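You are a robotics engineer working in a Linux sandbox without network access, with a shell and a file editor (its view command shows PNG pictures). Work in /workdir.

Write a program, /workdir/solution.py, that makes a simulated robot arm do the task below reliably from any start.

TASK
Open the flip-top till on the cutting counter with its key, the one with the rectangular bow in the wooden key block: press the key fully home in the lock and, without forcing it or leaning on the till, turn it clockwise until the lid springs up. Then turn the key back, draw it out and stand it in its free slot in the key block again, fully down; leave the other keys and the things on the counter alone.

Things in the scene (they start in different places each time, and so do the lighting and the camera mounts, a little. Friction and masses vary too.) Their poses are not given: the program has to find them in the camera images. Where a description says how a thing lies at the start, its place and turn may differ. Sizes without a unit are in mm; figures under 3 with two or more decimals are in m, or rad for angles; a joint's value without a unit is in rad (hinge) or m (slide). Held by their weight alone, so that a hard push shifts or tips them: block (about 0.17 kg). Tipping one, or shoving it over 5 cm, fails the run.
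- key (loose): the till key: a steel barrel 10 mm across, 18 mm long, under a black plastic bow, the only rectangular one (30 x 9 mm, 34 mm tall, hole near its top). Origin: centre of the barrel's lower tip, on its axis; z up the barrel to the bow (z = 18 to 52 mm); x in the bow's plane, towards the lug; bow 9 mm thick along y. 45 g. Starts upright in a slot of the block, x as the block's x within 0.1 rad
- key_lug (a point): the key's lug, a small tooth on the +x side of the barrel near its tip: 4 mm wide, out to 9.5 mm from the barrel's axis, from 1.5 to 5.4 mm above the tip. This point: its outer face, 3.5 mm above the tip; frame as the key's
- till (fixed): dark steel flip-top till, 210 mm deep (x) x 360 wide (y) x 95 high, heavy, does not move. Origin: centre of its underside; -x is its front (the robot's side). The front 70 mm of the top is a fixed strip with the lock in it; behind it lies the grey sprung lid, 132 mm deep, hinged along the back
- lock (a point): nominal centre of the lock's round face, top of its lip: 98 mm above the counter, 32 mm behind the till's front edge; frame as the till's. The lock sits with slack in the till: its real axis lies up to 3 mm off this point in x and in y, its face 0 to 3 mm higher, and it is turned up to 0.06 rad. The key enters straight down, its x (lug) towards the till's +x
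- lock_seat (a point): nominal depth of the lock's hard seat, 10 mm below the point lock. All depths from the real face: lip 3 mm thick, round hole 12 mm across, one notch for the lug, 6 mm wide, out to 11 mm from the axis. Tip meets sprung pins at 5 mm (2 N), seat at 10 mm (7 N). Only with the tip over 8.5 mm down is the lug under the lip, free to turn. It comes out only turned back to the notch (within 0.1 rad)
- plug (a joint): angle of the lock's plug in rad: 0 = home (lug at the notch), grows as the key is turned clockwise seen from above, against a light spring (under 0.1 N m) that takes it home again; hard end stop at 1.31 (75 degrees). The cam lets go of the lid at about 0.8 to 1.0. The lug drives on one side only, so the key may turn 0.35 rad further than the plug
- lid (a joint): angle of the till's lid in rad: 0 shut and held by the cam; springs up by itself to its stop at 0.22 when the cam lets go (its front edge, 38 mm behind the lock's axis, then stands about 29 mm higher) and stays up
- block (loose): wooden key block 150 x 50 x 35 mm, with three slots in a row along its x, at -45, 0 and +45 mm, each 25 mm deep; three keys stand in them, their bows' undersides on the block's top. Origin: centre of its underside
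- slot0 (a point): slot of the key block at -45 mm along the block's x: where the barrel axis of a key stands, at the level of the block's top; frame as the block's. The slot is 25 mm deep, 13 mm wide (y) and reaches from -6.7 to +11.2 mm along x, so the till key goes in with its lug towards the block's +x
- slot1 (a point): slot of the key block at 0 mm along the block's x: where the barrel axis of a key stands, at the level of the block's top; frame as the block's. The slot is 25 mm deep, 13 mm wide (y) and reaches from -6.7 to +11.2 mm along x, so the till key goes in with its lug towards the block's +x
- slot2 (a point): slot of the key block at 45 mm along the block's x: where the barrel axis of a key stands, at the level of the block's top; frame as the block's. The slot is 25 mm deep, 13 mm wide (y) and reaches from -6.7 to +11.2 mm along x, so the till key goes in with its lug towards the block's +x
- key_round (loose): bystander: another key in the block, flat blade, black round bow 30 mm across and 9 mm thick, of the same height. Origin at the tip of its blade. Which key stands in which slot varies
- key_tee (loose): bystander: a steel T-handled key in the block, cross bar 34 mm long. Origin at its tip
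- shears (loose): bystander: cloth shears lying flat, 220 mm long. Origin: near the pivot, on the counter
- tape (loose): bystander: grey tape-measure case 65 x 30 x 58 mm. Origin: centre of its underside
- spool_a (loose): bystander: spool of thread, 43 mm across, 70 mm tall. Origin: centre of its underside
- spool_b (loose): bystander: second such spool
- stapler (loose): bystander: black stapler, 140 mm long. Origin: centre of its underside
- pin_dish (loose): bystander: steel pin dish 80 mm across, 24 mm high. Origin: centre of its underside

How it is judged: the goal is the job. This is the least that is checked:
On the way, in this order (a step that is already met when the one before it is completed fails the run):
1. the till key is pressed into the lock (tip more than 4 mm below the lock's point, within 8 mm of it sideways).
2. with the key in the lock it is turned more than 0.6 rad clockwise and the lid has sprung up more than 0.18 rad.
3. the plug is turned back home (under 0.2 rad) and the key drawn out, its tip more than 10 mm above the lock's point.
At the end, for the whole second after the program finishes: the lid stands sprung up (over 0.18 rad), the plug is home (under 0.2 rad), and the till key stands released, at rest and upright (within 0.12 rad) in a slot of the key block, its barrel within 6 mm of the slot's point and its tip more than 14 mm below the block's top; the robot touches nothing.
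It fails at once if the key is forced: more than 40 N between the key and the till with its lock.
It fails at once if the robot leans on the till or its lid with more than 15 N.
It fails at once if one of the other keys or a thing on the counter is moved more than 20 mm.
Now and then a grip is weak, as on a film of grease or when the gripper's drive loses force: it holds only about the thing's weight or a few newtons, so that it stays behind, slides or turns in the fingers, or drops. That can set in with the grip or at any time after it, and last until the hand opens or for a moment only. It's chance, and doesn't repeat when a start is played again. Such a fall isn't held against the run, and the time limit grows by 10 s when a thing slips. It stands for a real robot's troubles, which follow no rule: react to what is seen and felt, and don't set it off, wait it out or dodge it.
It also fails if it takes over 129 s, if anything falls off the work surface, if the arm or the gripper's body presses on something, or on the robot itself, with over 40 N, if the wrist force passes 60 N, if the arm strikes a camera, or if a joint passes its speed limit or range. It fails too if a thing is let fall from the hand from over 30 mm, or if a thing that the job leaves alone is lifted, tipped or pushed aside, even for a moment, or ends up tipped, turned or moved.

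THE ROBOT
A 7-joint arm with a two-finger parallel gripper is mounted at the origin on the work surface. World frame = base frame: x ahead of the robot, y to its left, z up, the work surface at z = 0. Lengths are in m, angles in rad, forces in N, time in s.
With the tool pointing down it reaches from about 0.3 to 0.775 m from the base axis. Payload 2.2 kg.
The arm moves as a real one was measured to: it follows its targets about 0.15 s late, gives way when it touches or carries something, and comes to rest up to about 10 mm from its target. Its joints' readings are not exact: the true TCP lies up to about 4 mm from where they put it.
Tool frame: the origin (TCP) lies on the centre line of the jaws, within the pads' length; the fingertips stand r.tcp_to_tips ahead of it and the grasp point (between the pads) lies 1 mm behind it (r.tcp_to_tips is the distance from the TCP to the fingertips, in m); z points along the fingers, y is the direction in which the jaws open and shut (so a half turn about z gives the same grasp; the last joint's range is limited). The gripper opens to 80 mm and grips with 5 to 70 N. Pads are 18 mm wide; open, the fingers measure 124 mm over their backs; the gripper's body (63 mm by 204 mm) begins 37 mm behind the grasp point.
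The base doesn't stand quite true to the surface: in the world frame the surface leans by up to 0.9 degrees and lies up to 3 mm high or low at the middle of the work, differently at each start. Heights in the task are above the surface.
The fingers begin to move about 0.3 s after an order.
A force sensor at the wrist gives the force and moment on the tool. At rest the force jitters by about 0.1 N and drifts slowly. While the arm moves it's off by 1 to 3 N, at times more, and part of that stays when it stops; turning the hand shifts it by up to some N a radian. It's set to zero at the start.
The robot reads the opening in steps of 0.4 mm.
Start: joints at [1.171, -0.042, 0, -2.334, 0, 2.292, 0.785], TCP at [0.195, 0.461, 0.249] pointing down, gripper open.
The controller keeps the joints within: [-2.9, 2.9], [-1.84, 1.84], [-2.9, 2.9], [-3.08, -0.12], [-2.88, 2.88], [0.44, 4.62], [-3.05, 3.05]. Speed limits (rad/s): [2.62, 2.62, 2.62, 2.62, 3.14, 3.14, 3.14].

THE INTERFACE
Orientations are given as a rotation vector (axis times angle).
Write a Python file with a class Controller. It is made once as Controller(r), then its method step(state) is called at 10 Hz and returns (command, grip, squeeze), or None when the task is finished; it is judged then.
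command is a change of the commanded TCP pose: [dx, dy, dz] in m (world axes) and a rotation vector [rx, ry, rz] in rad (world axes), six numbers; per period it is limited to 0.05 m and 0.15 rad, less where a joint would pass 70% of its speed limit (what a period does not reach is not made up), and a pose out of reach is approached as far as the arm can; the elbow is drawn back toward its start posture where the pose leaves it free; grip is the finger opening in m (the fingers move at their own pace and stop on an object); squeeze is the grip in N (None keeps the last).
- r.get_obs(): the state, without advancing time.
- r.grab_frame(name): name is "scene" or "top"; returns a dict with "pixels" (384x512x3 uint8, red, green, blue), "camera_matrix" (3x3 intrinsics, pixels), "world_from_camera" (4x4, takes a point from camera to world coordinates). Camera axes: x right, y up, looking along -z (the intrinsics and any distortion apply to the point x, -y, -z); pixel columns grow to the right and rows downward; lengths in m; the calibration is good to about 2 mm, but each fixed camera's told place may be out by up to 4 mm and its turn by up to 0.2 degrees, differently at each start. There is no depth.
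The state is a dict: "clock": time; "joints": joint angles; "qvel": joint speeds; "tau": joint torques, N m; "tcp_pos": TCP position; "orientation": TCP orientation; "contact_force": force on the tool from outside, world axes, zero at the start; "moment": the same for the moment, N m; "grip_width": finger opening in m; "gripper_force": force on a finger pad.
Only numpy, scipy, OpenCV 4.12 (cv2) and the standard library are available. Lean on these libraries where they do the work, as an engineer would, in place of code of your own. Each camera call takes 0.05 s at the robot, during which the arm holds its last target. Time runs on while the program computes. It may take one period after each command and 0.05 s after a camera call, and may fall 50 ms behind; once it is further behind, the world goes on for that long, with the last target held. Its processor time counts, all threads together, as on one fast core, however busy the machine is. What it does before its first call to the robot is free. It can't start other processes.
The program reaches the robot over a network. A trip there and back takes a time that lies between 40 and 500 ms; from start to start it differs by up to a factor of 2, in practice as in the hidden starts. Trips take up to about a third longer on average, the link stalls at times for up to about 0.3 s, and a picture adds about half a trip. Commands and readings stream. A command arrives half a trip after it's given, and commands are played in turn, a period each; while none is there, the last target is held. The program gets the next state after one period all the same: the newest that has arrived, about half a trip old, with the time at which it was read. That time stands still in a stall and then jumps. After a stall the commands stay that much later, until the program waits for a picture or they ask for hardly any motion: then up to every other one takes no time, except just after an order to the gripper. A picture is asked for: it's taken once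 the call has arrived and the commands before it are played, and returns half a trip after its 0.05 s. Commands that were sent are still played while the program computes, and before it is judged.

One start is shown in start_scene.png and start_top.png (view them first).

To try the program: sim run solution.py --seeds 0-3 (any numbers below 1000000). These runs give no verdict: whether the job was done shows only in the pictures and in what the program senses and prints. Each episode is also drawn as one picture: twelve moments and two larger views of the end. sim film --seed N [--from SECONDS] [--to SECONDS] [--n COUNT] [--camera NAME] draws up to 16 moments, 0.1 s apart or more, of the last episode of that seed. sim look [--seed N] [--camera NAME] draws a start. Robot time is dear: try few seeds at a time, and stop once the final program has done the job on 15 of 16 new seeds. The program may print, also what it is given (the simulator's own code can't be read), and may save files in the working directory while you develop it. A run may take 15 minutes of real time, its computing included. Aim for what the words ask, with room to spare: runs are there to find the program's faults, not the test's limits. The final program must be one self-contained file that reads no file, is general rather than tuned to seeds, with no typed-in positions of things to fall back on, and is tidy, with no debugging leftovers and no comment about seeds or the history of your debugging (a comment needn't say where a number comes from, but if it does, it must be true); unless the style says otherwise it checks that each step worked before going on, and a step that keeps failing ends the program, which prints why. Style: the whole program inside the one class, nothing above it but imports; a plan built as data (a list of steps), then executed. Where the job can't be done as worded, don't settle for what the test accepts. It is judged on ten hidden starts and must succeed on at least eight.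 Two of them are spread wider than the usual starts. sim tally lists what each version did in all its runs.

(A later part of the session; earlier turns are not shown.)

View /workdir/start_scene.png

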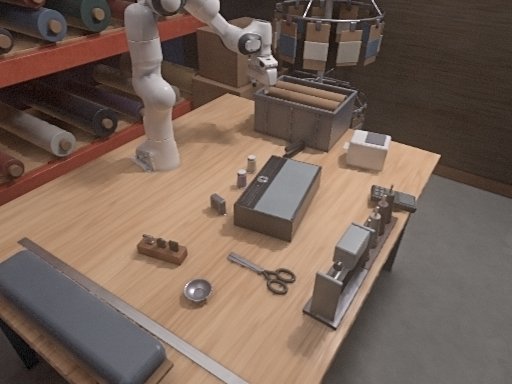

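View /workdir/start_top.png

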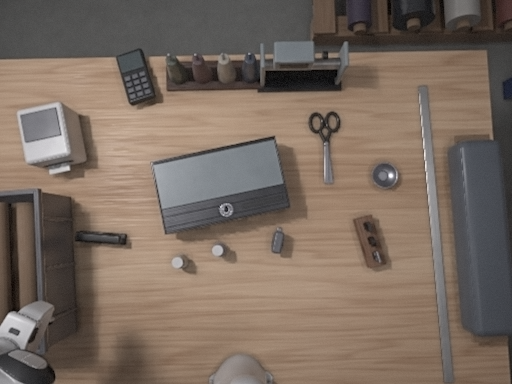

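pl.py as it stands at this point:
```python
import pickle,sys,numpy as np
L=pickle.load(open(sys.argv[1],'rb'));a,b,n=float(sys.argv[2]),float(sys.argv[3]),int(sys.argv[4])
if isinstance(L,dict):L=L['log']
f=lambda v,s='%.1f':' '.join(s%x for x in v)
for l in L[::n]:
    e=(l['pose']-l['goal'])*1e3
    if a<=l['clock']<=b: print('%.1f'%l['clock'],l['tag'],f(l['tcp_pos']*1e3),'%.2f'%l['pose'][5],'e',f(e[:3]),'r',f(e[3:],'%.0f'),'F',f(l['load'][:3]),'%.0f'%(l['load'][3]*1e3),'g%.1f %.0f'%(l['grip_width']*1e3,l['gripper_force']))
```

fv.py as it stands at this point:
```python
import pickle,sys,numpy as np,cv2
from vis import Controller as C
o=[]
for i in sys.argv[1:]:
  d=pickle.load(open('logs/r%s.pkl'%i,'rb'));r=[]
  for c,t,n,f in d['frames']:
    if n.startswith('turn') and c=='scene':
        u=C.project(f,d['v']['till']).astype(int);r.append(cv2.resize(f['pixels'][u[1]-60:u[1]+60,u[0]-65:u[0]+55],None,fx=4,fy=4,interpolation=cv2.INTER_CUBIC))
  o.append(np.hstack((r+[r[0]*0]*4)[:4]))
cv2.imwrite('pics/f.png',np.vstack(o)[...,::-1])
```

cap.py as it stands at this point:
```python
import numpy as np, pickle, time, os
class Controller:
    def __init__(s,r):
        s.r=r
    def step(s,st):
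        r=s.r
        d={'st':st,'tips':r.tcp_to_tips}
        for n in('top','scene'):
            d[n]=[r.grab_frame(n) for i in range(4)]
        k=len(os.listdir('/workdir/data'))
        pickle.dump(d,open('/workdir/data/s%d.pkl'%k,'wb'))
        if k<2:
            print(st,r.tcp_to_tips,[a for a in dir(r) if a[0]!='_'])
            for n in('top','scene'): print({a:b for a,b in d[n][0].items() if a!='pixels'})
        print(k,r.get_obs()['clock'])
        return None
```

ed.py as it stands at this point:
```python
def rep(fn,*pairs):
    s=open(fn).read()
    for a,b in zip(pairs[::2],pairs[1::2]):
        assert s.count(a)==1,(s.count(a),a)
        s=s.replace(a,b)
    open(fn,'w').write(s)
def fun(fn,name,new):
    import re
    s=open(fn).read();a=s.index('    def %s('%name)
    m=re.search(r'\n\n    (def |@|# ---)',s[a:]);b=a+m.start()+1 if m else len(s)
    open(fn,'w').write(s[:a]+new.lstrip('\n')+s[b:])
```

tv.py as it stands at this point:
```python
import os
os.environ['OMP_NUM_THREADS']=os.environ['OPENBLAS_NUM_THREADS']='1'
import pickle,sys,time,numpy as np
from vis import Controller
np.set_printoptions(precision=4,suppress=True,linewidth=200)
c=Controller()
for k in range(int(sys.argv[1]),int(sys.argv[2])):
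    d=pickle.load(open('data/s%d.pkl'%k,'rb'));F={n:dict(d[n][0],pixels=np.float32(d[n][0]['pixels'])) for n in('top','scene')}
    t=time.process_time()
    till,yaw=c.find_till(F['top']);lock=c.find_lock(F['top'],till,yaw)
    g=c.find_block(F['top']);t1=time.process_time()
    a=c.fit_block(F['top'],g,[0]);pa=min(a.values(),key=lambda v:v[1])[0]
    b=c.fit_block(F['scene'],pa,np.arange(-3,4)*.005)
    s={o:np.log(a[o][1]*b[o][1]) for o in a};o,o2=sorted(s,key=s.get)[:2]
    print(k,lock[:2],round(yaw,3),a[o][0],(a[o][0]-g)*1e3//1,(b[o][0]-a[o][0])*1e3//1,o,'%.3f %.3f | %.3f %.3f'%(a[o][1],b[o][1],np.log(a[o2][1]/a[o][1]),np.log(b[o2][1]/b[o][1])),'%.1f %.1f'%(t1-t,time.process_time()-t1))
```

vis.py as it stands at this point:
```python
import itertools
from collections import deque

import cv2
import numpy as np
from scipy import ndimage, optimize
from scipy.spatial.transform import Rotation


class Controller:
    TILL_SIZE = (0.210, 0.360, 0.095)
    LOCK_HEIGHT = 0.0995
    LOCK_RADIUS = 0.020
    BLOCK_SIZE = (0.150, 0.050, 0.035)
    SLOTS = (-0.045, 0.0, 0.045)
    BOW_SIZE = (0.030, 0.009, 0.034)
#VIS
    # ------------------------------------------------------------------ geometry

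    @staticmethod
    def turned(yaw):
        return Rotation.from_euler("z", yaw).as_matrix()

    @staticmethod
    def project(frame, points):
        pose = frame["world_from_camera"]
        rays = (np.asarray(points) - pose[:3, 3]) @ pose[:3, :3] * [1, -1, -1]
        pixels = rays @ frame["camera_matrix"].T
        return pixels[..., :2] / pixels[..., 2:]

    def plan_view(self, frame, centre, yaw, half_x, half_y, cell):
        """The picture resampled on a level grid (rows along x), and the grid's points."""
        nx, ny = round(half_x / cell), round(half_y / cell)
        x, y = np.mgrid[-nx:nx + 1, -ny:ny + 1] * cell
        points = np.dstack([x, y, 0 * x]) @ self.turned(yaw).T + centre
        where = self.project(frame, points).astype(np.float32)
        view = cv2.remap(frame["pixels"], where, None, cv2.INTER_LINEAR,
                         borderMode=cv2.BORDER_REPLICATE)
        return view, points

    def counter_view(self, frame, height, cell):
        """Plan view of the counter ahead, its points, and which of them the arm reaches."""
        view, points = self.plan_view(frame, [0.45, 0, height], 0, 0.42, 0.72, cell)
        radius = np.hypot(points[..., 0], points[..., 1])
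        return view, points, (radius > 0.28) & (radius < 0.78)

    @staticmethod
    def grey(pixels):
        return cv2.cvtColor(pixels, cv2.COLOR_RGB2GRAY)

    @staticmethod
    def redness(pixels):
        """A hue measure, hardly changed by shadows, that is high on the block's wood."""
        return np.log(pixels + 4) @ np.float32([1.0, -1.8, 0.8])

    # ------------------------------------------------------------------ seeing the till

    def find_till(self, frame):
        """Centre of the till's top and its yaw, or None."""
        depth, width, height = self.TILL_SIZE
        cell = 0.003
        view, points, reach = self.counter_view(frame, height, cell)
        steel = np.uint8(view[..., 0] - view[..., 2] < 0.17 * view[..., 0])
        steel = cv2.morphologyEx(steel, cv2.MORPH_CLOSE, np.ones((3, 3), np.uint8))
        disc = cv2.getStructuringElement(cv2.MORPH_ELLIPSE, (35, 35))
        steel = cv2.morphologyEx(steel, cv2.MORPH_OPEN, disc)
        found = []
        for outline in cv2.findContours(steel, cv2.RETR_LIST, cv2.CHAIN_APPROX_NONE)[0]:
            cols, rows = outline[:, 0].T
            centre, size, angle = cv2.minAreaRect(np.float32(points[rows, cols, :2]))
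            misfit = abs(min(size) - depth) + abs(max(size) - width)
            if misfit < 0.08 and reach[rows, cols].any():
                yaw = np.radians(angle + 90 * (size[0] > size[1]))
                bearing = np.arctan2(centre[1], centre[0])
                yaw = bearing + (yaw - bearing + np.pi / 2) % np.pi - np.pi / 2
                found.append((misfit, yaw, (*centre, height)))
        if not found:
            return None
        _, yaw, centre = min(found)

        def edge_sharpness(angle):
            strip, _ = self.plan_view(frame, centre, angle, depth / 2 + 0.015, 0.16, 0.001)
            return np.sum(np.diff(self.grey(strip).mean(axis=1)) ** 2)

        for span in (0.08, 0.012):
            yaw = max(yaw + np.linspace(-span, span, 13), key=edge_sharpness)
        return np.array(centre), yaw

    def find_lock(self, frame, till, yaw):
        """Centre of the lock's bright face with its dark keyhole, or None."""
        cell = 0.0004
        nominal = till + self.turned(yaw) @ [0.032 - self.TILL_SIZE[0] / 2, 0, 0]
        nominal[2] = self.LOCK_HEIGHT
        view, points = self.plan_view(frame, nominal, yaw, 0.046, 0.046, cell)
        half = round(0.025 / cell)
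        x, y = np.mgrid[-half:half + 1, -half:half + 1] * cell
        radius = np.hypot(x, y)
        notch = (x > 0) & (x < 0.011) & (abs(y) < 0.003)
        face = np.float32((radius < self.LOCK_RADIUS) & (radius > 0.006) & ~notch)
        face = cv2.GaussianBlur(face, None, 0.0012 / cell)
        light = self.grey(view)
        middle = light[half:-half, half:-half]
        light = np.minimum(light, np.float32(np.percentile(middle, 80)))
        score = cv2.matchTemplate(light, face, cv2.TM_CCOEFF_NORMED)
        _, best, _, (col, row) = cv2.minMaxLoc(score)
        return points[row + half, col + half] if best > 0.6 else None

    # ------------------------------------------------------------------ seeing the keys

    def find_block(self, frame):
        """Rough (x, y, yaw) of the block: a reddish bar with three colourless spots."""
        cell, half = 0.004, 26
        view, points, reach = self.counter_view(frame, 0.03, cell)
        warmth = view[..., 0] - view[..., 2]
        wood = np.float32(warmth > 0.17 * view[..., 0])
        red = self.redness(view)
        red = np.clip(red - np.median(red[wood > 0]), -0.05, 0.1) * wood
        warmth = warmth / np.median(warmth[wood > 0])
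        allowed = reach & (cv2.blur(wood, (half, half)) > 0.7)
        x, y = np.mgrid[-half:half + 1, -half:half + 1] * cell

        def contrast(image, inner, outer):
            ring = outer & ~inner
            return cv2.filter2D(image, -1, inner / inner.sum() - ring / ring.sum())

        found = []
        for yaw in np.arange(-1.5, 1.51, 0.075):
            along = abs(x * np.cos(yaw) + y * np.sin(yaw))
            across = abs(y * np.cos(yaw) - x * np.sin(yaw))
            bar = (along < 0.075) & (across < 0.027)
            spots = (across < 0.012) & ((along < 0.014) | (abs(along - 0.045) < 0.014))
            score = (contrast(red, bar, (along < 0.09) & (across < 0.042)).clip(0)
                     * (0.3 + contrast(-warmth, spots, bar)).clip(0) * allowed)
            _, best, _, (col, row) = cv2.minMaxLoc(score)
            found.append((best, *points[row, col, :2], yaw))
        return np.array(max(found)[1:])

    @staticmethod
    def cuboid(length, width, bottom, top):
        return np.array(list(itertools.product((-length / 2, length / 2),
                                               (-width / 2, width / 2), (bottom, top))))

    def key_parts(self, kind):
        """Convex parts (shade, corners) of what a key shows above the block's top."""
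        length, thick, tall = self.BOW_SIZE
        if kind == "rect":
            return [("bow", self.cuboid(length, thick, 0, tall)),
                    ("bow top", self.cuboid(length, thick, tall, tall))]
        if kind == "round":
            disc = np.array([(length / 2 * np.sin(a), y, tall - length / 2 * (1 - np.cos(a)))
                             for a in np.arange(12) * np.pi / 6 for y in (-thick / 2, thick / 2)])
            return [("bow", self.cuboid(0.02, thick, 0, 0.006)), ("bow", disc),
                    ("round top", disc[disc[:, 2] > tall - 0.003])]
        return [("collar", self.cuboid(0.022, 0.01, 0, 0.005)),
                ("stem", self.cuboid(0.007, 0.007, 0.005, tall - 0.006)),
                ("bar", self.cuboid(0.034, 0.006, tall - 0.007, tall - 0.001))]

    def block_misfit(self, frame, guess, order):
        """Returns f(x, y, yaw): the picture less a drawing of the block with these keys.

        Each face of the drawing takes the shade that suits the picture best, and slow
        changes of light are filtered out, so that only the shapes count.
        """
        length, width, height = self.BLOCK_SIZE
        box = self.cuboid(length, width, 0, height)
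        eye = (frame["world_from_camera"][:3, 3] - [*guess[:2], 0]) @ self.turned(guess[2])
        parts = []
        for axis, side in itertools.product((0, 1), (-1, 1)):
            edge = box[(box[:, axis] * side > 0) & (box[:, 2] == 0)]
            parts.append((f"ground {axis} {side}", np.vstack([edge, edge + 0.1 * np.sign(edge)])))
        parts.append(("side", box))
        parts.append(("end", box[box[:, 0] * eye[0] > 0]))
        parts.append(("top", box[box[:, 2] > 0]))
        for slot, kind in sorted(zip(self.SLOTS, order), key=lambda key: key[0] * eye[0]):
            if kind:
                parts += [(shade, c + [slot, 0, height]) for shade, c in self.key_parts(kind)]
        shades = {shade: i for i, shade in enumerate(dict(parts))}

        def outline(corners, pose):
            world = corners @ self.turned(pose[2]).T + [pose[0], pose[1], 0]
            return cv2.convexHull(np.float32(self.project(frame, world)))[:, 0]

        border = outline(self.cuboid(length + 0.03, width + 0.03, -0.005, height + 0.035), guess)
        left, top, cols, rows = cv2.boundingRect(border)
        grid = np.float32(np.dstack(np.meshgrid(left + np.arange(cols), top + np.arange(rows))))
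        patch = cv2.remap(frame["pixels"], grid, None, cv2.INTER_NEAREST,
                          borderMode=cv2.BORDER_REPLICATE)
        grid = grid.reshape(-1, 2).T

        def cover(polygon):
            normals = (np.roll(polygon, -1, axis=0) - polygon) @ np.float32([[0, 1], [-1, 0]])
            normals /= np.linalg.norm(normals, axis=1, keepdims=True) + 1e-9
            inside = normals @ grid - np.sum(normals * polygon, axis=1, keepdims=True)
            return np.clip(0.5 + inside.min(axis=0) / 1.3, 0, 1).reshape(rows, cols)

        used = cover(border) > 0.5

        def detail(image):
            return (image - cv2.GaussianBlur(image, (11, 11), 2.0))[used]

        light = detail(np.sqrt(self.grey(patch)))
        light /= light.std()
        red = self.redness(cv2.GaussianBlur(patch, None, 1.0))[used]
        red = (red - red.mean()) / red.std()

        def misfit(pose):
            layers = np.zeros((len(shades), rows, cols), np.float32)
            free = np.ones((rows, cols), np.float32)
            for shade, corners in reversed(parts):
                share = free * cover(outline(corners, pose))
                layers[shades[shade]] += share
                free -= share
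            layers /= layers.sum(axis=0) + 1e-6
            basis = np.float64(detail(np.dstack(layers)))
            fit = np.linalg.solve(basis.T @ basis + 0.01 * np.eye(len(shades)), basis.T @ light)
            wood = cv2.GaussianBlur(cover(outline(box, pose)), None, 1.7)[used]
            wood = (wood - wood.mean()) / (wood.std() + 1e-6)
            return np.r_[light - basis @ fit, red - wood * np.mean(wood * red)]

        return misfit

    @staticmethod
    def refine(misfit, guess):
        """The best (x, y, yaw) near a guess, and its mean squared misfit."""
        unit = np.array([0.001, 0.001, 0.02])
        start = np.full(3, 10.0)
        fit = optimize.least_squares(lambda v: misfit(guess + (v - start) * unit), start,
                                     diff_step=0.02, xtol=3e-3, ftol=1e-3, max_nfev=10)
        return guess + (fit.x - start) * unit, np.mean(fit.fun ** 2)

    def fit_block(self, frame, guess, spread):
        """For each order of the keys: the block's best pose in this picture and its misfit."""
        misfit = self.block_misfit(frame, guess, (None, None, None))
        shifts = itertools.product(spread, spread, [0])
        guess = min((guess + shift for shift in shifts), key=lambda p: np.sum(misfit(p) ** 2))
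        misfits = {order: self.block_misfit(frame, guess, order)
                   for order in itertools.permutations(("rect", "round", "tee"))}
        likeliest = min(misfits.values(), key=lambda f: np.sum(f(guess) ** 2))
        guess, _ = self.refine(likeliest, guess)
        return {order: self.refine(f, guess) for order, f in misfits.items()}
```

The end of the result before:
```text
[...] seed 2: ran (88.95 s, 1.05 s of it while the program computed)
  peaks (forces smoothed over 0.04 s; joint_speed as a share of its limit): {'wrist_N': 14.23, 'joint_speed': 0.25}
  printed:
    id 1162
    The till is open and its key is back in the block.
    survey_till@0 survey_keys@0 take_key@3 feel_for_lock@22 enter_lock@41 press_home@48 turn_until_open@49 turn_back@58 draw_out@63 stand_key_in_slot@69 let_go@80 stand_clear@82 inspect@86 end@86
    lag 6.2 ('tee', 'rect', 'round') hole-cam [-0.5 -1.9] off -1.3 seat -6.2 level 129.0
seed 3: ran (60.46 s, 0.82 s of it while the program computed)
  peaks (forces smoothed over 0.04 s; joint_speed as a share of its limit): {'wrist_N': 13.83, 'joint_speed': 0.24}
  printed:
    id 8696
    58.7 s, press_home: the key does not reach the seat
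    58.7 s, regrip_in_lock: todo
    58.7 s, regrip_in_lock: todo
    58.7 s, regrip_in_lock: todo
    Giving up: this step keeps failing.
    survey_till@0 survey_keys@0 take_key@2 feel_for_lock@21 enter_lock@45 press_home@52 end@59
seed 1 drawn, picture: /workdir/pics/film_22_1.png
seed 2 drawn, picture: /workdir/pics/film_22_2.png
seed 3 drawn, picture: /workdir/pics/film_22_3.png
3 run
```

```bash
cd /workdir; python3 pl.py logs/r4215.pkl 14 58 5; echo; python3 pl.py logs/r8696.pkl 26 56 5; python3 fv.py 1162
```

View /workdir/pics/f.png

```text
14.4 take_ke 376.6 -438.2 53.8 -0.05 e 0.1 -0.6 -0.3 r -1 1 5 F 0.0 -0.0 -0.3 -4 g21.5 0
14.9 take_ke 376.4 -438.3 53.7 -0.06 e -0.1 -0.6 -0.3 r 0 -1 -1 F -0.0 -0.2 -0.2 -5 g18.9 0
15.4 take_ke 376.5 -438.4 54.0 -0.06 e 0.3 3.6 -0.0 r -0 -1 -5 F -0.2 -0.7 0.4 -6 g15.9 0
15.9 take_ke 374.9 -440.3 54.6 -0.06 e -1.3 1.8 0.5 r 2 1 -7 F -0.0 -0.0 -0.5 -3 g14.0 0
16.4 take_ke 375.8 -440.5 54.5 -0.06 e -0.5 1.5 0.0 r 1 1 -3 F -0.9 0.7 2.5 -1 g8.7 40
16.9 take_ke 376.2 -441.2 54.6 -0.06 e -0.1 0.9 -13.1 r -0 1 -2 F 0.0 -0.0 -0.7 -8 g8.7 40
17.4 take_ke 377.1 -442.5 63.7 -0.06 e 0.9 -0.5 -21.5 r -2 -0 -0 F 0.0 0.4 -1.5 -1 g8.7 40
17.9 take_ke 378.3 -443.7 82.2 -0.05 e 2.0 -1.6 -6.8 r -2 1 4 F -0.0 0.0 -0.1 1 g8.7 40
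18.4 feel_fo 376.0 -442.9 87.1 -0.06 e -0.2 -0.9 -12.3 r 1 3 2 F -0.0 -0.0 -0.9 -4 g8.7 40
18.9 feel_fo 376.1 -442.8 90.0 -0.06 e -0.1 -0.7 -67.3 r -0 1 2 F 0.0 0.0 -0.5 -7 g8.7 40
19.4 feel_fo 377.5 -442.6 156.9 -0.06 e -15.9 -19.1 -2.8 r -1 -5 -12 F -0.0 0.0 0.3 -8 g8.7 40
19.9 feel_fo 388.2 -426.8 159.0 -0.04 e -60.8 -77.8 0.2 r 12 -4 -52 F -0.2 -0.3 -0.9 -3 g8.7 40
20.4 feel_fo 445.4 -355.7 156.8 0.01 e -59.8 -125.5 -0.4 r 16 1 -76 F 0.0 -0.3 -1.4 -10 g8.7 40
20.9 feel_fo 503.2 -239.3 155.3 0.08 e -28.4 -134.6 -0.5 r 16 7 -78 F 0.1 -0.2 -1.6 3 g8.7 40
21.4 feel_fo 531.9 -110.5 153.8 0.16 e -0.2 -93.0 -0.9 r 12 11 -54 F 0.2 -0.0 -0.3 4 g8.7 40
21.9 feel_fo 532.3 -18.9 153.0 0.21 e 2.4 -24.5 1.0 r 8 12 -13 F 0.0 0.1 -1.3 3 g8.7 40
22.4 feel_fo 528.9 6.1 152.4 0.23 e -1.0 0.5 7.9 r 6 11 4 F 0.2 0.1 -0.3 10 g8.7 40
22.9 feel_fo 527.9 4.3 142.3 0.23 e -2.0 -1.3 -2.2 r 2 7 2 F 0.1 -0.0 -0.4 9 g8.7 40
23.4 feel_fo 531.0 4.7 144.2 0.23 e 1.1 -0.9 2.4 r -4 -0 5 F -0.0 0.0 0.2 -5 g8.7 40
23.9 feel_fo 529.8 4.0 142.0 0.23 e -0.1 -1.6 3.8 r -9 4 6 F -0.0 0.0 -0.0 -2 g8.7 40
24.4 feel_fo 528.4 4.5 138.8 0.22 e -1.4 -1.1 4.0 r -4 3 -5 F -0.0 0.0 -0.2 -1 g8.7 40
24.9 feel_fo 529.2 5.2 135.5 0.22 e -0.7 -0.4 4.3 r -2 0 -9 F -0.0 0.0 -0.2 -1 g8.7 40
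25.4 feel_fo 529.4 5.7 132.0 0.22 e -0.5 0.1 4.3 r -4 -0 -6 F -0.0 0.0 0.2 3 g8.7 40
25.9 feel_fo 529.8 5.4 129.9 0.22 e -0.1 -0.2 5.7 r -2 -1 -5 F -0.4 0.0 1.6 -5 g8.7 40
26.4 feel_fo 530.2 5.4 129.9 0.22 e 0.3 -0.2 5.6 r 0 -3 -4 F -1.1 -0.1 5.1 -8 g8.7 40
26.8 feel_fo 530.3 5.5 129.8 0.22 e 0.5 -0.1 -0.5 r -1 -3 -1 F -1.3 -0.1 6.7 -10 g8.7 40
27.4 feel_fo 530.8 5.5 129.9 0.22 e 1.6 -3.0 -0.4 r 1 -4 -2 F -0.6 -0.1 3.1 -4 g8.7 40
27.9 feel_fo 530.8 7.1 129.9 0.23 e 2.2 -4.2 -0.4 r -0 -4 1 F -0.1 -0.7 3.1 -7 g8.7 40
28.4 feel_fo 530.8 10.1 129.9 0.23 e 2.8 -4.2 -0.5 r -1 -4 6 F -0.1 -0.7 2.9 -8 g8.7 40
28.9 feel_fo 530.6 12.8 129.9 0.23 e 3.4 -4.4 -0.5 r 0 -4 9 F 0.4 -1.0 2.7 -7 g8.7 40
29.4 feel_fo 530.4 13.2 129.9 0.23 e 3.6 -5.7 -0.5 r -1 -4 8 F 1.7 -3.1 2.2 -13 g8.7 40
29.9 feel_fo 530.2 13.5 129.8 0.23 e 0.2 8.4 -0.5 r -2 -3 4 F 2.6 -4.7 1.7 -12 g8.7 40
30.4 feel_fo 530.2 11.2 129.8 0.22 e 22.8 9.9 -0.5 r -0 -3 -8 F 0.1 1.2 4.2 -6 g8.7 40
30.9 feel_fo 515.5 5.4 130.0 0.21 e 19.3 0.4 -0.4 r -0 6 -12 F 0.9 0.2 4.1 -7 g8.7 40
31.4 feel_fo 495.6 3.0 129.9 0.21 e 2.5 -18.2 -0.4 r -1 5 -12 F 0.5 -0.6 2.7 -7 g8.7 40
31.9 feel_fo 490.7 22.2 128.7 0.24 e -5.2 0.3 -1.6 r 1 6 12 F -0.1 -0.6 2.5 -4 g8.7 40
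32.4 feel_fo 491.0 22.3 128.9 0.24 e -7.9 -0.3 -1.5 r 1 5 11 F -1.9 -0.2 0.9 4 g8.7 40
32.9 feel_fo 491.6 22.3 129.0 0.23 e -7.3 -0.3 -1.4 r 0 11 4 F -4.7 0.0 1.6 -2 g8.7 40
33.4 feel_fo 491.6 22.3 129.0 0.23 e 1.8 14.2 -1.4 r 0 12 2 F -4.8 0.1 1.9 6 g8.7 40
33.9 feel_fo 489.9 15.8 128.8 0.21 e -6.4 18.4 -1.6 r -1 -1 -10 F -0.0 0.3 1.2 1 g8.7 40
34.4 feel_fo 493.1 -3.0 130.2 0.21 e -23.7 -5.1 -0.2 r -3 -6 -19 F -0.2 0.0 -0.7 -8 g8.7 40
34.9 feel_fo 514.7 1.5 130.6 0.21 e -1.4 -3.5 0.3 r -2 -10 -11 F 0.0 0.1 -0.4 -2 g8.7 40
35.4 feel_fo 517.4 3.9 130.1 0.22 e 1.9 -3.9 -0.3 r -1 -3 -5 F -0.0 -0.2 1.1 -4 g8.7 40
35.9 feel_fo 517.4 6.7 130.1 0.22 e 2.6 -4.0 -0.3 r 0 -3 -0 F -0.1 -0.2 1.4 -1 g8.7 40
36.4 feel_fo 517.1 9.2 130.1 0.23 e 2.9 -4.5 -0.3 r 0 -3 4 F 0.0 -0.3 1.4 -1 g8.7 40
36.9 feel_fo 515.4 12.4 130.1 0.24 e 1.9 -4.1 -0.2 r 1 -1 11 F 0.1 -0.2 1.1 -12 g8.7 40
37.4 feel_fo 514.2 14.8 130.1 0.23 e 1.4 -4.7 -0.2 r 1 -0 10 F 0.2 -1.1 1.0 -13 g8.7 40
37.9 feel_fo 513.3 15.5 130.1 0.23 e 0.8 -5.1 -0.2 r 0 0 3 F 0.3 -3.4 1.0 -36 g8.7 40
38.4 feel_fo 512.8 15.9 130.1 0.22 e -4.0 13.9 -0.2 r 0 1 -1 F 0.5 -4.5 0.8 -49 g8.7 40
38.9 enter_l 513.9 5.5 130.5 0.21 e -2.9 3.4 -14.3 r -2 2 -15 F -0.0 -0.2 -0.7 -9 g8.7 40
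39.4 enter_l 517.4 2.8 140.3 0.21 e 4.5 -16.4 -4.5 r -2 -1 -17 F -0.1 0.1 0.1 0 g8.7 40
39.9 enter_l 515.9 7.0 143.9 0.22 e 5.8 -24.3 -0.5 r -1 0 -9 F -0.1 -0.1 0.0 -2 g8.7 40
40.4 enter_l 508.8 32.0 144.4 0.24 e -1.3 0.7 6.2 r 2 5 17 F -0.1 0.1 0.6 -7 g8.7 40
40.9 enter_l 505.6 33.1 141.1 0.24 e -4.5 1.8 3.3 r 2 10 12 F -0.0 -0.0 0.7 -2 g8.7 40
41.4 enter_l 506.9 33.1 138.2 0.23 e -3.2 1.8 0.4 r 2 6 4 F -0.0 0.0 0.6 -10 g8.7 40
41.9 enter_l 508.8 32.2 138.2 0.23 e -1.3 1.0 0.4 r 2 2 0 F -0.0 0.0 0.2 -8 g8.7 40
42.4 enter_l 510.0 31.3 138.2 0.22 e -0.2 0.0 2.4 r 2 0 -1 F -0.0 0.0 0.3 -6 g8.7 40
42.9 enter_l 509.9 31.3 136.3 0.22 e -0.2 0.0 3.0 r 2 1 -1 F -0.0 -0.0 0.0 -12 g8.7 40
43.4 enter_l 510.0 31.3 133.8 0.22 e -0.1 0.0 3.0 r 2 1 -1 F -0.0 -0.0 0.1 -9 g8.7 40
43.9 enter_l 510.2 31.3 132.0 0.22 e 0.1 0.1 3.6 r 2 0 -2 F -0.3 -0.0 1.2 -4 g8.7 40
44.4 enter_l 510.3 31.4 131.8 0.22 e -0.4 -0.3 5.3 r 2 -1 -51 F -0.9 -0.1 3.9 -4 g8.7 40
44.9 enter_l 510.6 31.4 131.8 0.24 e 1.0 -0.8 5.3 r 2 -2 32 F -0.6 -0.5 4.2 -17 g8.7 40
45.4 enter_l 510.6 31.6 131.8 0.23 e 1.7 0.9 5.6 r 2 -2 34 F -0.4 -0.3 4.6 -5 g8.7 40
45.9 enter_l 510.8 31.9 131.7 0.18 e 0.2 2.1 5.4 r 2 -5 -108 F -0.8 0.1 5.8 -23 g8.7 40
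46.4 enter_l 511.2 31.8 131.7 0.26 e -0.7 0.6 5.4 r 2 -5 69 F -0.8 -0.5 5.0 3 g8.7 40
46.9 enter_l 511.5 31.8 131.8 0.21 e 0.4 -1.2 5.4 r 2 -3 31 F -1.5 1.0 5.7 -1 g8.7 40
47.4 enter_l 511.6 32.1 131.8 0.17 e 2.3 -1.1 5.4 r 1 -2 -91 F -1.2 -0.4 5.2 -9 g8.7 40
47.9 enter_l 511.5 32.2 131.7 0.23 e 3.6 0.3 5.3 r 1 -2 -48 F -0.5 -0.9 6.1 -10 g8.7 40
48.4 enter_l 511.2 32.1 131.7 0.26 e 3.2 2.2 5.2 r 1 -2 56 F 1.2 -0.2 4.9 1 g8.7 40
48.9 enter_l 509.8 31.6 131.7 0.23 e 0.3 2.9 5.2 r 1 -1 63 F 0.9 0.9 5.1 -3 g8.7 40
49.4 enter_l 509.5 30.0 131.7 0.17 e -2.0 1.2 5.1 r 0 -0 -28 F 0.1 1.3 5.3 6 g8.7 40
49.9 enter_l 509.6 29.5 131.7 0.18 e -3.3 -0.7 5.2 r 0 -1 -82 F -0.5 0.2 5.0 -13 g8.7 40
50.4 enter_l 510.4 29.5 131.8 0.24 e -2.6 -2.6 5.3 r 0 0 -44 F -0.9 -0.4 5.6 -6 g8.7 40
50.9 enter_l 511.4 29.9 131.8 0.27 e -0.6 -3.9 5.3 r 0 2 25 F -1.2 -1.3 5.5 -8 g8.7 40
51.4 enter_l 511.4 30.9 131.8 0.26 e 1.3 -3.7 5.3 r 0 2 71 F -0.4 -1.1 4.8 -7 g8.7 40
51.9 enter_l 511.2 33.4 131.7 0.20 e 3.1 -0.7 5.2 r 0 1 37 F -0.1 -1.0 5.4 -14 g8.7 40
52.4 enter_l 510.9 33.9 131.7 0.17 e 4.1 1.3 5.2 r 0 -3 -20 F 1.0 -0.4 4.9 -12 g8.7 40
52.9 enter_l 509.5 33.8 131.5 0.17 e 3.0 3.2 5.0 r 0 -4 -67 F 1.3 0.0 4.7 -11 g8.7 40
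53.4 press_h 506.3 33.6 130.1 0.23 e 0.0 -0.0 5.5 r 0 1 0 F 0.5 0.0 3.9 -11 g8.7 40
53.9 press_h 506.2 33.5 130.0 0.25 e -0.1 -0.2 9.6 r -0 1 26 F 0.2 0.1 7.3 -5 g8.7 40
54.4 press_h 506.1 33.5 129.9 0.23 e -0.1 -0.2 10.3 r -0 1 7 F -0.8 0.0 11.3 2 g8.7 40
54.9 press_h 506.2 33.5 129.8 0.23 e 0.5 -0.2 10.3 r 0 0 3 F -1.5 -0.0 12.7 4 g8.7 40
55.4 press_h 506.0 33.5 129.9 0.23 e 0.6 -0.2 10.8 r 0 -4 1 F -0.3 -0.0 10.4 3 g8.7 40
55.9 press_h 506.0 33.5 129.9 0.23 e 0.6 -0.2 11.6 r 0 -5 1 F -0.1 -0.0 10.1 7 g8.7 40
56.4 press_h 506.0 33.4 129.9 0.23 e 0.6 -0.2 12.2 r 0 -5 1 F -0.2 -0.0 10.9 5 g8.7 40
56.9 press_h 506.0 33.5 129.8 0.23 e 0.7 -0.2 12.4 r 0 -5 0 F -0.5 -0.0 11.6 5 g8.7 40
57.4 press_h 506.0 33.5 129.8 0.23 e 0.8 -0.2 12.4 r 0 -3 0 F -0.5 -0.0 11.8 3 g8.7 40
57.9 press_h 506.1 33.4 129.8 0.23 e 0.8 -0.2 12.4 r 0 -2 0 F -0.4 -0.0 11.6 7 g8.7 40

26.2 feel_fo 454.0 -42.6 145.0 0.04 e -0.1 -0.2 3.3 r 2 2 -4 F -0.0 0.0 0.1 -2 g8.7 40
26.8 feel_fo 454.2 -42.6 143.5 0.04 e 0.1 -0.2 5.3 r 1 3 -3 F 0.0 0.0 -0.1 -4 g8.7 40
27.3 feel_fo 453.5 -42.4 139.3 0.04 e -0.7 -0.0 4.6 r 1 3 -3 F -0.0 0.0 0.3 -2 g8.7 40
27.8 feel_fo 453.7 -42.3 135.8 0.04 e -0.5 0.1 4.6 r 0 1 -2 F -0.0 0.0 0.3 -10 g8.7 40
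28.2 feel_fo 453.9 -42.3 132.7 0.04 e -0.3 0.1 5.0 r -0 1 -2 F -0.0 0.0 -0.2 -2 g8.7 40
28.8 feel_fo 454.0 -42.3 129.0 0.04 e -0.2 0.0 4.8 r -0 1 -2 F -0.0 0.0 0.2 -6 g8.7 40
29.2 feel_fo 454.2 -42.4 126.1 0.04 e 0.1 0.0 5.3 r -1 -0 -2 F -0.1 0.1 1.0 -6 g8.7 40
29.7 feel_fo 454.5 -42.4 126.0 0.04 e 0.3 -0.0 5.9 r -2 -3 -2 F -1.1 0.2 5.1 1 g8.7 40
30.3 feel_fo 454.6 -42.4 125.9 0.04 e 0.4 -0.0 -0.5 r -3 -4 -1 F -1.7 0.4 7.4 2 g8.7 40
30.8 feel_fo 455.0 -42.9 126.0 0.04 e 0.9 -1.7 -0.4 r -3 -5 -2 F -0.8 0.3 3.6 -7 g8.7 40
31.2 feel_fo 455.0 -42.9 126.0 0.04 e 1.1 -4.7 -0.4 r -4 -4 -2 F -0.9 -0.4 4.7 3 g8.7 40
31.8 feel_fo 455.2 -41.0 126.0 0.04 e 1.4 -5.8 -0.4 r -4 -4 3 F -0.3 -0.8 4.3 -3 g8.7 40
32.3 feel_fo 455.5 -38.1 126.0 0.05 e 1.8 -5.8 -0.4 r -4 -5 9 F -0.3 -0.8 4.4 -4 g8.7 40
32.8 feel_fo 455.7 -35.0 126.0 0.05 e 2.1 -5.7 -0.4 r -4 -5 13 F -0.3 -0.8 4.7 -1 g8.7 40
33.3 feel_fo 455.8 -31.6 126.0 0.05 e 2.3 -5.3 -0.4 r -3 -5 8 F -0.0 -0.8 4.1 2 g8.7 40
33.7 feel_fo 455.2 -28.9 126.0 0.04 e 1.8 -5.6 -0.4 r -2 -4 4 F 0.6 -1.3 3.7 1 g8.7 40
34.3 feel_fo 454.9 -28.5 126.0 0.04 e 1.6 -7.5 -0.4 r -2 -3 0 F 0.7 -3.9 3.3 3 g8.7 40
34.7 feel_fo 453.5 -27.8 126.0 0.04 e -0.8 4.6 -0.5 r -2 -1 -2 F -0.2 -6.6 3.3 5 g8.7 40
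35.3 feel_fo 453.0 -27.9 125.9 0.04 e 15.7 8.1 -0.5 r -3 1 -3 F -0.3 -3.0 4.6 5 g8.7 40
35.8 feel_fo 446.8 -33.5 125.8 0.03 e 26.0 0.0 -0.6 r -1 7 -11 F 0.9 0.0 5.2 -2 g8.7 40
36.2 feel_fo 421.7 -32.9 125.4 0.03 e 1.2 -19.2 -1.0 r -0 11 -11 F 0.3 0.0 3.2 -5 g8.7 40
36.7 feel_fo 417.5 -13.3 124.0 0.05 e -6.0 0.3 -2.4 r -1 12 8 F 0.0 0.0 2.0 -2 g8.7 40
37.3 feel_fo 418.1 -11.2 124.1 0.05 e -7.8 2.3 -2.3 r -1 12 8 F -1.8 0.1 1.7 -0 g8.7 40
37.8 feel_fo 418.4 -11.3 124.2 0.04 e -8.7 2.1 -2.3 r 2 11 1 F -3.5 0.7 1.1 -4 g8.7 40
38.2 feel_fo 418.7 -11.4 124.2 0.04 e 4.1 4.1 -2.2 r 2 11 -1 F -6.2 1.2 2.7 5 g8.7 40
38.8 feel_fo 416.8 -11.9 124.1 0.04 e 3.1 26.0 -2.4 r 2 5 -2 F 0.0 0.1 0.3 1 g8.7 40
39.2 feel_fo 414.4 -28.7 125.0 0.02 e -23.5 8.3 -1.4 r 1 -0 -16 F -0.0 -0.0 0.2 -8 g8.7 40
39.8 feel_fo 427.1 -36.8 128.1 0.03 e -12.4 -2.3 1.6 r -0 -10 -14 F -0.1 0.0 0.8 -8 g8.7 40
40.2 feel_fo 440.6 -36.3 126.0 0.03 e 1.2 -4.7 -0.5 r -0 -6 -10 F -0.1 0.0 0.1 1 g8.7 40
40.7 feel_fo 440.8 -33.2 125.9 0.04 e 1.5 -4.6 -0.5 r 0 -6 -3 F -0.1 0.0 0.1 -3 g8.7 40
41.2 feel_fo 440.8 -30.4 125.9 0.04 e 1.6 -4.7 -0.6 r 1 -5 3 F -0.1 -0.2 1.8 -3 g8.7 40
41.8 feel_fo 440.4 -26.9 125.9 0.05 e 1.4 -4.3 -0.6 r 1 -2 9 F -0.1 -0.1 0.8 -2 g8.7 40
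42.3 feel_fo 440.0 -23.9 125.9 0.05 e 1.0 -4.2 -0.6 r 1 -0 6 F -0.1 -0.6 0.8 -8 g8.7 40
42.8 feel_fo 438.7 -22.0 125.9 0.04 e -0.1 -5.3 -0.6 r 2 2 1 F -0.8 -0.7 1.1 -4 g8.7 40
43.3 feel_fo 437.4 -18.8 125.9 0.04 e -1.3 -5.1 -0.6 r 2 4 -1 F -1.4 -1.3 1.5 -12 g8.7 40
43.8 feel_fo 436.4 -16.2 125.9 0.04 e -2.2 -5.4 -0.6 r 2 4 -2 F -2.2 -1.9 1.2 -14 g8.7 40
44.2 feel_fo 436.4 -15.4 125.9 0.03 e -2.2 -4.7 -0.6 r 2 4 -5 F -3.8 -4.1 2.3 -19 g8.7 40
44.8 feel_fo 435.9 -12.0 125.8 0.04 e -3.7 24.9 -0.6 r 2 5 -1 F -3.8 -1.6 3.6 -7 g8.7 40
45.2 enter_l 437.8 -25.5 127.3 0.02 e -1.9 11.5 -13.6 r 0 0 -16 F -0.0 -0.1 0.7 2 g8.7 40
45.8 enter_l 443.4 -35.1 136.2 0.02 e 4.4 -14.2 -4.7 r -0 -7 -19 F -0.0 0.0 0.4 1 g8.7 40
46.3 enter_l 441.0 -28.6 140.8 0.04 e 2.8 -28.2 -0.1 r 1 -1 -3 F -0.1 -0.1 0.5 -4 g8.7 40
46.8 enter_l 437.6 -3.5 140.6 0.06 e -0.6 -3.9 3.9 r 2 3 17 F -0.1 0.1 1.1 -9 g8.7 40
47.2 enter_l 435.2 2.0 139.4 0.05 e -3.0 1.6 5.5 r 2 6 11 F -0.0 0.1 0.7 1 g8.7 40
47.8 enter_l 434.8 2.0 134.2 0.04 e -3.3 1.6 0.3 r 2 7 2 F -0.1 0.0 0.1 -6 g8.7 40
48.3 enter_l 437.0 1.2 134.8 0.04 e -1.2 0.8 0.9 r 2 3 -0 F -0.0 -0.0 0.6 1 g8.7 40
48.8 enter_l 437.6 0.5 134.8 0.04 e -0.6 0.1 0.8 r 2 2 -2 F 0.0 0.0 0.3 -2 g8.7 40
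49.2 enter_l 437.8 0.4 134.8 0.04 e -0.4 -0.0 2.9 r 2 1 -2 F -0.0 0.0 0.3 -1 g8.7 40
49.8 enter_l 437.9 0.4 133.4 0.04 e -0.3 -0.0 4.0 r 2 1 -2 F -0.0 0.0 0.5 -2 g8.7 40
50.3 enter_l 438.0 0.4 130.8 0.04 e -0.2 0.0 3.9 r 2 1 -2 F -0.0 0.0 0.8 1 g8.7 40
50.8 enter_l 438.1 0.7 128.4 0.04 e -0.1 0.3 4.0 r 3 1 -2 F -0.0 0.0 0.5 -5 g8.7 40
51.3 enter_l 438.2 0.8 125.9 0.04 e 0.0 0.4 4.0 r 3 0 -2 F -0.2 0.0 1.1 -0 g8.7 40
51.7 press_h 438.6 0.7 125.9 0.04 e 0.5 0.3 7.5 r 2 -2 -0 F -0.7 0.2 3.8 -3 g8.7 40
52.3 press_h 438.6 0.7 125.8 0.04 e 1.3 0.3 10.0 r 1 -3 1 F -2.1 0.3 8.3 -6 g8.7 40
52.8 press_h 438.7 0.7 125.7 0.04 e 3.1 0.3 9.8 r 0 -5 0 F -3.3 0.3 13.2 0 g8.7 40
53.3 press_h 438.6 0.7 125.7 0.04 e 4.4 0.3 9.5 r -0 -5 0 F -1.4 0.3 10.4 2 g8.7 40
53.8 press_h 438.5 0.7 125.7 0.04 e 4.7 0.3 10.5 r -0 -5 0 F -0.7 0.2 9.7 1 g8.7 40
54.2 press_h 438.5 0.7 125.7 0.04 e 4.8 0.3 11.3 r -0 -5 0 F -0.7 0.2 10.5 -2 g8.7 40
54.8 press_h 438.5 0.7 125.7 0.04 e 5.0 0.3 11.6 r -0 -5 0 F -0.8 0.2 11.2 -8 g8.7 40
55.3 press_h 438.5 0.7 125.7 0.04 e 5.3 0.3 11.7 r -0 -5 0 F -0.8 0.2 11.3 -3 g8.7 40
55.8 press_h 438.5 0.7 125.7 0.04 e 5.6 0.3 11.7 r -0 -5 0 F -0.8 0.3 11.8 -0 g8.7 40
```

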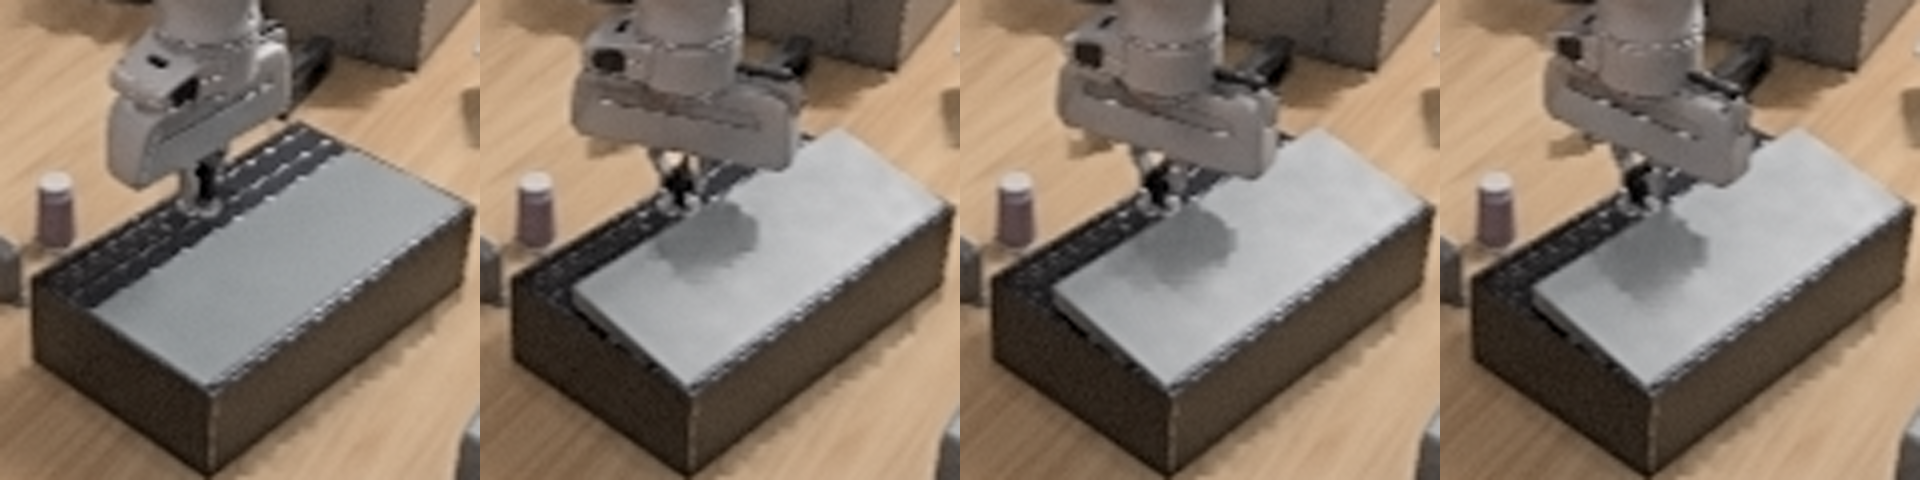

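```bash
cd /workdir; cat > cap.py <<'E'
import pickle
class Controller:
    def __init__(s,r): s.r=r
    def step(s,st):
        d={n:[s.r.grab_frame(n)] for n in('top','scene')}
        k='%06d'%(d['top'][0]['world_from_camera'][0,3]*1e9%1e6)
        pickle.dump(d,open('/workdir/data/n%s.pkl'%k,'wb'));print('ID',k)
E
sim run cap.py --seeds 16-47 | awk '/^seed .*ran/{s=$2;sub(":","",s)} /ID/{print "mv data/n"$2".pkl data/s"s".pkl"}' | sh
cp vis.py vis0.py; python3 - <<'E'
from ed import *
fun('vis.py','key_parts','''
    def key_parts(self, kind, eye):
        """Convex parts (shade, corners), far ones first, of a key above the block's top."""
        length, thick, tall = self.BOW_SIZE
        if kind == "tee":
            return [("collar", self.cuboid(0.024, 0.01, 0, 0.005)),
                    ("collar top", self.cuboid(0.024, 0.01, 0.005, 0.005)),
                    ("stem", self.cuboid(0.007, 0.007, 0.005, tall - 0.006)),
                    ("bar", self.cuboid(0.034, 0.007, tall - 0.008, tall - 0.001)),
                    ("bar top", self.cuboid(0.034, 0.005, tall - 0.001, tall - 0.001))]
        if kind == "rect":
            half = [(0.011, 0), (length / 2, 0.006), (length / 2, tall - 0.002),
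                    (length / 2 - 0.002, tall)]
        else:
            half = [(length / 2 * np.sin(a), tall - length / 2 * (1 - np.cos(a)))
                    for a in np.radians([160, 135, 110, 85, 55, 20])]
        half = np.array(half) * [np.sign(eye[0]), 1]
        profile = np.vstack([half, half * [-1, 1]])

        def extruded(points, sides=(-1, 1)):
            return np.array([(x, side * thick / 2, z) for x, z in points for side in sides])

        return [("bow", self.cuboid(0.02, thick, 0, 0.005)),
                ("bow end", extruded(profile)),
                ("bow shoulder", extruded(half[-2:])),
                ("bow top", extruded([half[-1], profile[-1]])),
                ("bow", extruded(profile, [np.sign(eye[1])]))]
''')
rep('vis.py','''                parts += [(shade, c + [slot, 0, height]) for shade, c in self.key_parts(kind)]''','''                parts += [(shade, corners + [slot, 0, height])
                          for shade, corners in self.key_parts(kind, eye)]''')
E
sed -i "s/print(k,lock.*/print(k,a[o][0].round(2),round(yaw,2),lock is not None,(b[o][0]-a[o][0])*1e3\/\/1,o,'%.3f %.3f | %.3f %.3f'%(a[o][1],b[o][1],np.log(a[o2][1]\/a[o][1]),np.log(b[o2][1]\/b[o][1])),'%.1f'%(time.process_time()-t1))/" tv.py
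cat > tv.sh <<'E'
for i in 0 12 24 36; do python3 tv.py $i $((i+12)) > /tmp/o$i & done; wait; cat /tmp/o0 /tmp/o12 /tmp/o24 /tmp/o36
E
sh tv.sh
```

```text
0 [ 0.4  -0.39 -0.17] -0.08 True [-2.  0.  0.] ('tee', 'round', 'rect') 0.301 0.247 | 0.084 0.072 1.0
1 [ 0.42 -0.44 -0.05] 0.22 True [  5.  -8. -29.] ('rect', 'tee', 'round') 0.245 0.251 | 0.025 0.117 1.0
2 [ 0.48 -0.37 -0.28] -0.21 True [-3. -4. -1.] ('tee', 'rect', 'round') 0.232 0.263 | 0.030 0.092 1.1
3 [ 0.36 -0.4  -0.21] 0.04 True [  8.  -7. -10.] ('rect', 'tee', 'round') 0.298 0.336 | 0.035 0.062 1.4
4 [ 0.44 -0.36 -0.19] -0.21 True [ -8.   2. -17.] ('round', 'rect', 'tee') 0.229 0.194 | 0.011 0.182 0.8
5 [ 0.39 -0.27 -0.33] -0.11 True [ 2. -6. 40.] ('rect', 'round', 'tee') 0.414 0.314 | 0.037 0.046 1.1
6 [ 0.42 -0.25 -0.13] -0.17 True [ -7.   2. -22.] ('rect', 'tee', 'round') 0.182 0.204 | 0.018 0.075 0.9
7 [ 0.43 -0.37  0.2 ] -0.14 True [  2.  -1. -23.] ('rect', 'tee', 'round') 0.256 0.270 | 0.027 0.167 1.0
8 [ 0.46 -0.3  -0.07] 0.14 True [ 10.  -5. -20.] ('rect', 'tee', 'round') 0.309 0.379 | 0.006 0.083 1.0
9 [ 0.44 -0.23  0.24] 0.14 True [-7. -1. 13.] ('tee', 'round', 'rect') 0.349 0.292 | 0.008 0.092 1.5
10 [ 0.43 -0.26  0.22] -0.18 True [  3.   2. -33.] ('rect', 'tee', 'round') 0.201 0.227 | 0.019 0.131 0.8
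11 [ 0.41 -0.33 -0.22] -0.24 True [  1. -10.  -9.] ('tee', 'round', 'rect') 0.314 0.327 | 0.010 0.027 0.7
12 [ 0.38 -0.36 -0.24] -0.16 True [ 5. -8. 13.] ('rect', 'round', 'tee') 0.319 0.303 | 0.032 0.031 1.2
13 [ 0.44 -0.3  -0.24] -0.12 True [ -3.  -8. -73.] ('tee', 'rect', 'round') 0.465 0.271 | 0.023 0.078 1.3
14 [ 0.46 -0.32  0.14] 0.18 True [-5.  1. -6.] ('rect', 'tee', 'round') 0.274 0.235 | 0.034 0.197 0.7
15 [ 0.42 -0.4  -0.09] -0.23 True [  6.  -6. -17.] ('rect', 'tee', 'round') 0.292 0.251 | 0.034 0.153 1.1
16 [ 0.46 -0.4   0.21] -0.08 True [ 5.  7. -8.] ('rect', 'round', 'tee') 0.282 0.266 | 0.101 0.126 1.0
17 [ 0.36 -0.39  0.03] -0.07 True [ 9. -7. 28.] ('round', 'tee', 'rect') 0.333 0.338 | 0.012 0.032 1.1
18 [ 0.44 -0.32  0.26] -0.08 True [ 4. -2. -4.] ('rect', 'tee', 'round') 0.258 0.266 | 0.033 0.137 0.9
19 [ 0.4  -0.4   0.02] -0.22 True [-5. -7.  2.] ('round', 'tee', 'rect') 0.325 0.281 | 0.062 0.132 0.8
20 [ 0.41 -0.35  0.3 ] 0.01 True [ 1.  3. -6.] ('tee', 'round', 'rect') 0.275 0.241 | 0.021 0.124 0.7
21 [ 0.46 -0.18 -0.23] -0.21 True [-8.  0.  0.] ('tee', 'round', 'rect') 0.315 0.325 | 0.018 0.075 1.7
22 [ 0.42 -0.35  0.2 ] 0.08 True [ 1.  0. -3.] ('round', 'tee', 'rect') 0.281 0.259 | 0.026 0.264 1.1
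23 [ 0.47 -0.35 -0.18] -0.2 True [-4.  4. 12.] ('tee', 'round', 'rect') 0.222 0.260 | 0.079 0.030 1.0
24 [ 0.43 -0.37 -0.24] 0.0 True [  5. -11. -17.] ('round', 'rect', 'tee') 0.233 0.273 | 0.044 0.056 1.0
25 [ 0.43 -0.38  0.17] -0.06 True [  2.  -5. -21.] ('rect', 'tee', 'round') 0.340 0.230 | 0.006 0.259 0.7
26 [ 0.44 -0.2  -0.2 ] 0.1 True [  4.  -5. -15.] ('round', 'tee', 'rect') 0.236 0.283 | 0.021 0.034 0.8
27 [ 0.43 -0.29 -0.18] -0.09 True [3. 0. 0.] ('tee', 'round', 'rect') 0.301 0.251 | 0.085 0.088 1.1
28 [ 0.43 -0.38  0.26] -0.23 True [-3.  3. 24.] ('round', 'rect', 'tee') 0.241 0.194 | 0.020 0.360 1.0
29 [ 0.42 -0.36 -0.05] -0.11 True [ -1.   1. -28.] ('rect', 'tee', 'round') 0.287 0.236 | 0.027 0.163 0.9
30 [ 0.5  -0.37 -0.23] 0.05 True [ 8. -1.  1.] ('tee', 'rect', 'round') 0.342 0.258 | 0.022 0.095 0.8
31 [ 0.45 -0.37 -0.19] -0.02 True [-9. -5.  1.] ('rect', 'round', 'tee') 0.316 0.317 | 0.050 0.018 1.2
32 [ 0.48 -0.2   0.09] -0.09 True [-3. -1. -5.] ('rect', 'tee', 'round') 0.374 0.289 | 0.011 0.085 1.0
33 [ 0.47 -0.4   0.04] -0.12 True [  1.   0. -37.] ('rect', 'tee', 'round') 0.275 0.252 | 0.037 0.115 1.2
34 [ 0.5  -0.37  0.24] 0.07 True [ 0. -4. -6.] ('rect', 'tee', 'round') 0.329 0.202 | 0.061 0.297 1.0
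35 [ 0.43 -0.44  0.24] 0.22 True [ 5. -8.  4.] ('round', 'tee', 'rect') 0.242 0.252 | 0.055 0.099 1.0
36 [ 0.42 -0.43  0.22] -0.05 True [  1.   7. -14.] ('tee', 'round', 'rect') 0.240 0.240 | 0.011 0.145 1.2
37 [ 0.41 -0.23 -0.21] 0.1 True [  4.  -4. -68.] ('tee', 'rect', 'round') 0.372 0.250 | 0.026 0.085 1.4
38 [ 0.38 -0.3  -0.29] 0.06 True [-5. -6.  9.] ('round', 'tee', 'rect') 0.299 0.202 | 0.032 0.172 1.1
39 [ 0.49 -0.34 -0.17] -0.1 True [ 5.  1. 18.] ('rect', 'round', 'tee') 0.314 0.224 | 0.061 0.234 1.2
40 [ 0.41 -0.37 -0.11] -0.22 True [ 1. 11. -4.] ('tee', 'round', 'rect') 0.286 0.274 | 0.029 0.064 1.2
41 [ 0.41 -0.39  0.06] 0.16 True [-6.  6. -2.] ('tee', 'rect', 'round') 0.217 0.212 | 0.005 0.095 0.8
42 [ 0.37 -0.38  0.17] 0.1 True [ 1.  3. -6.] ('rect', 'tee', 'round') 0.314 0.223 | 0.022 0.198 1.0
43 [ 0.45 -0.41 -0.13] 0.17 True [ -5.   4. -12.] ('rect', 'tee', 'round') 0.262 0.215 | 0.033 0.098 0.9
44 [ 0.4  -0.33 -0.11] 0.24 True [-2. -4.  7.] ('tee', 'rect', 'round') 0.353 0.289 | 0.041 0.096 1.0
45 [ 0.46 -0.24  0.06] 0.15 True [-10.   8.  12.] ('tee', 'round', 'rect') 0.273 0.270 | 0.040 0.093 0.9
46 [ 0.44 -0.31  0.16] 0.06 True [-2.  0. -2.] ('rect', 'round', 'tee') 0.347 0.306 | 0.026 0.121 0.6
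47 [ 0.41 -0.39 -0.18] 0.02 True [ -1.  -8. -20.] ('rect', 'round', 'tee') 0.280 0.260 | 0.014 0.134 1.0
```

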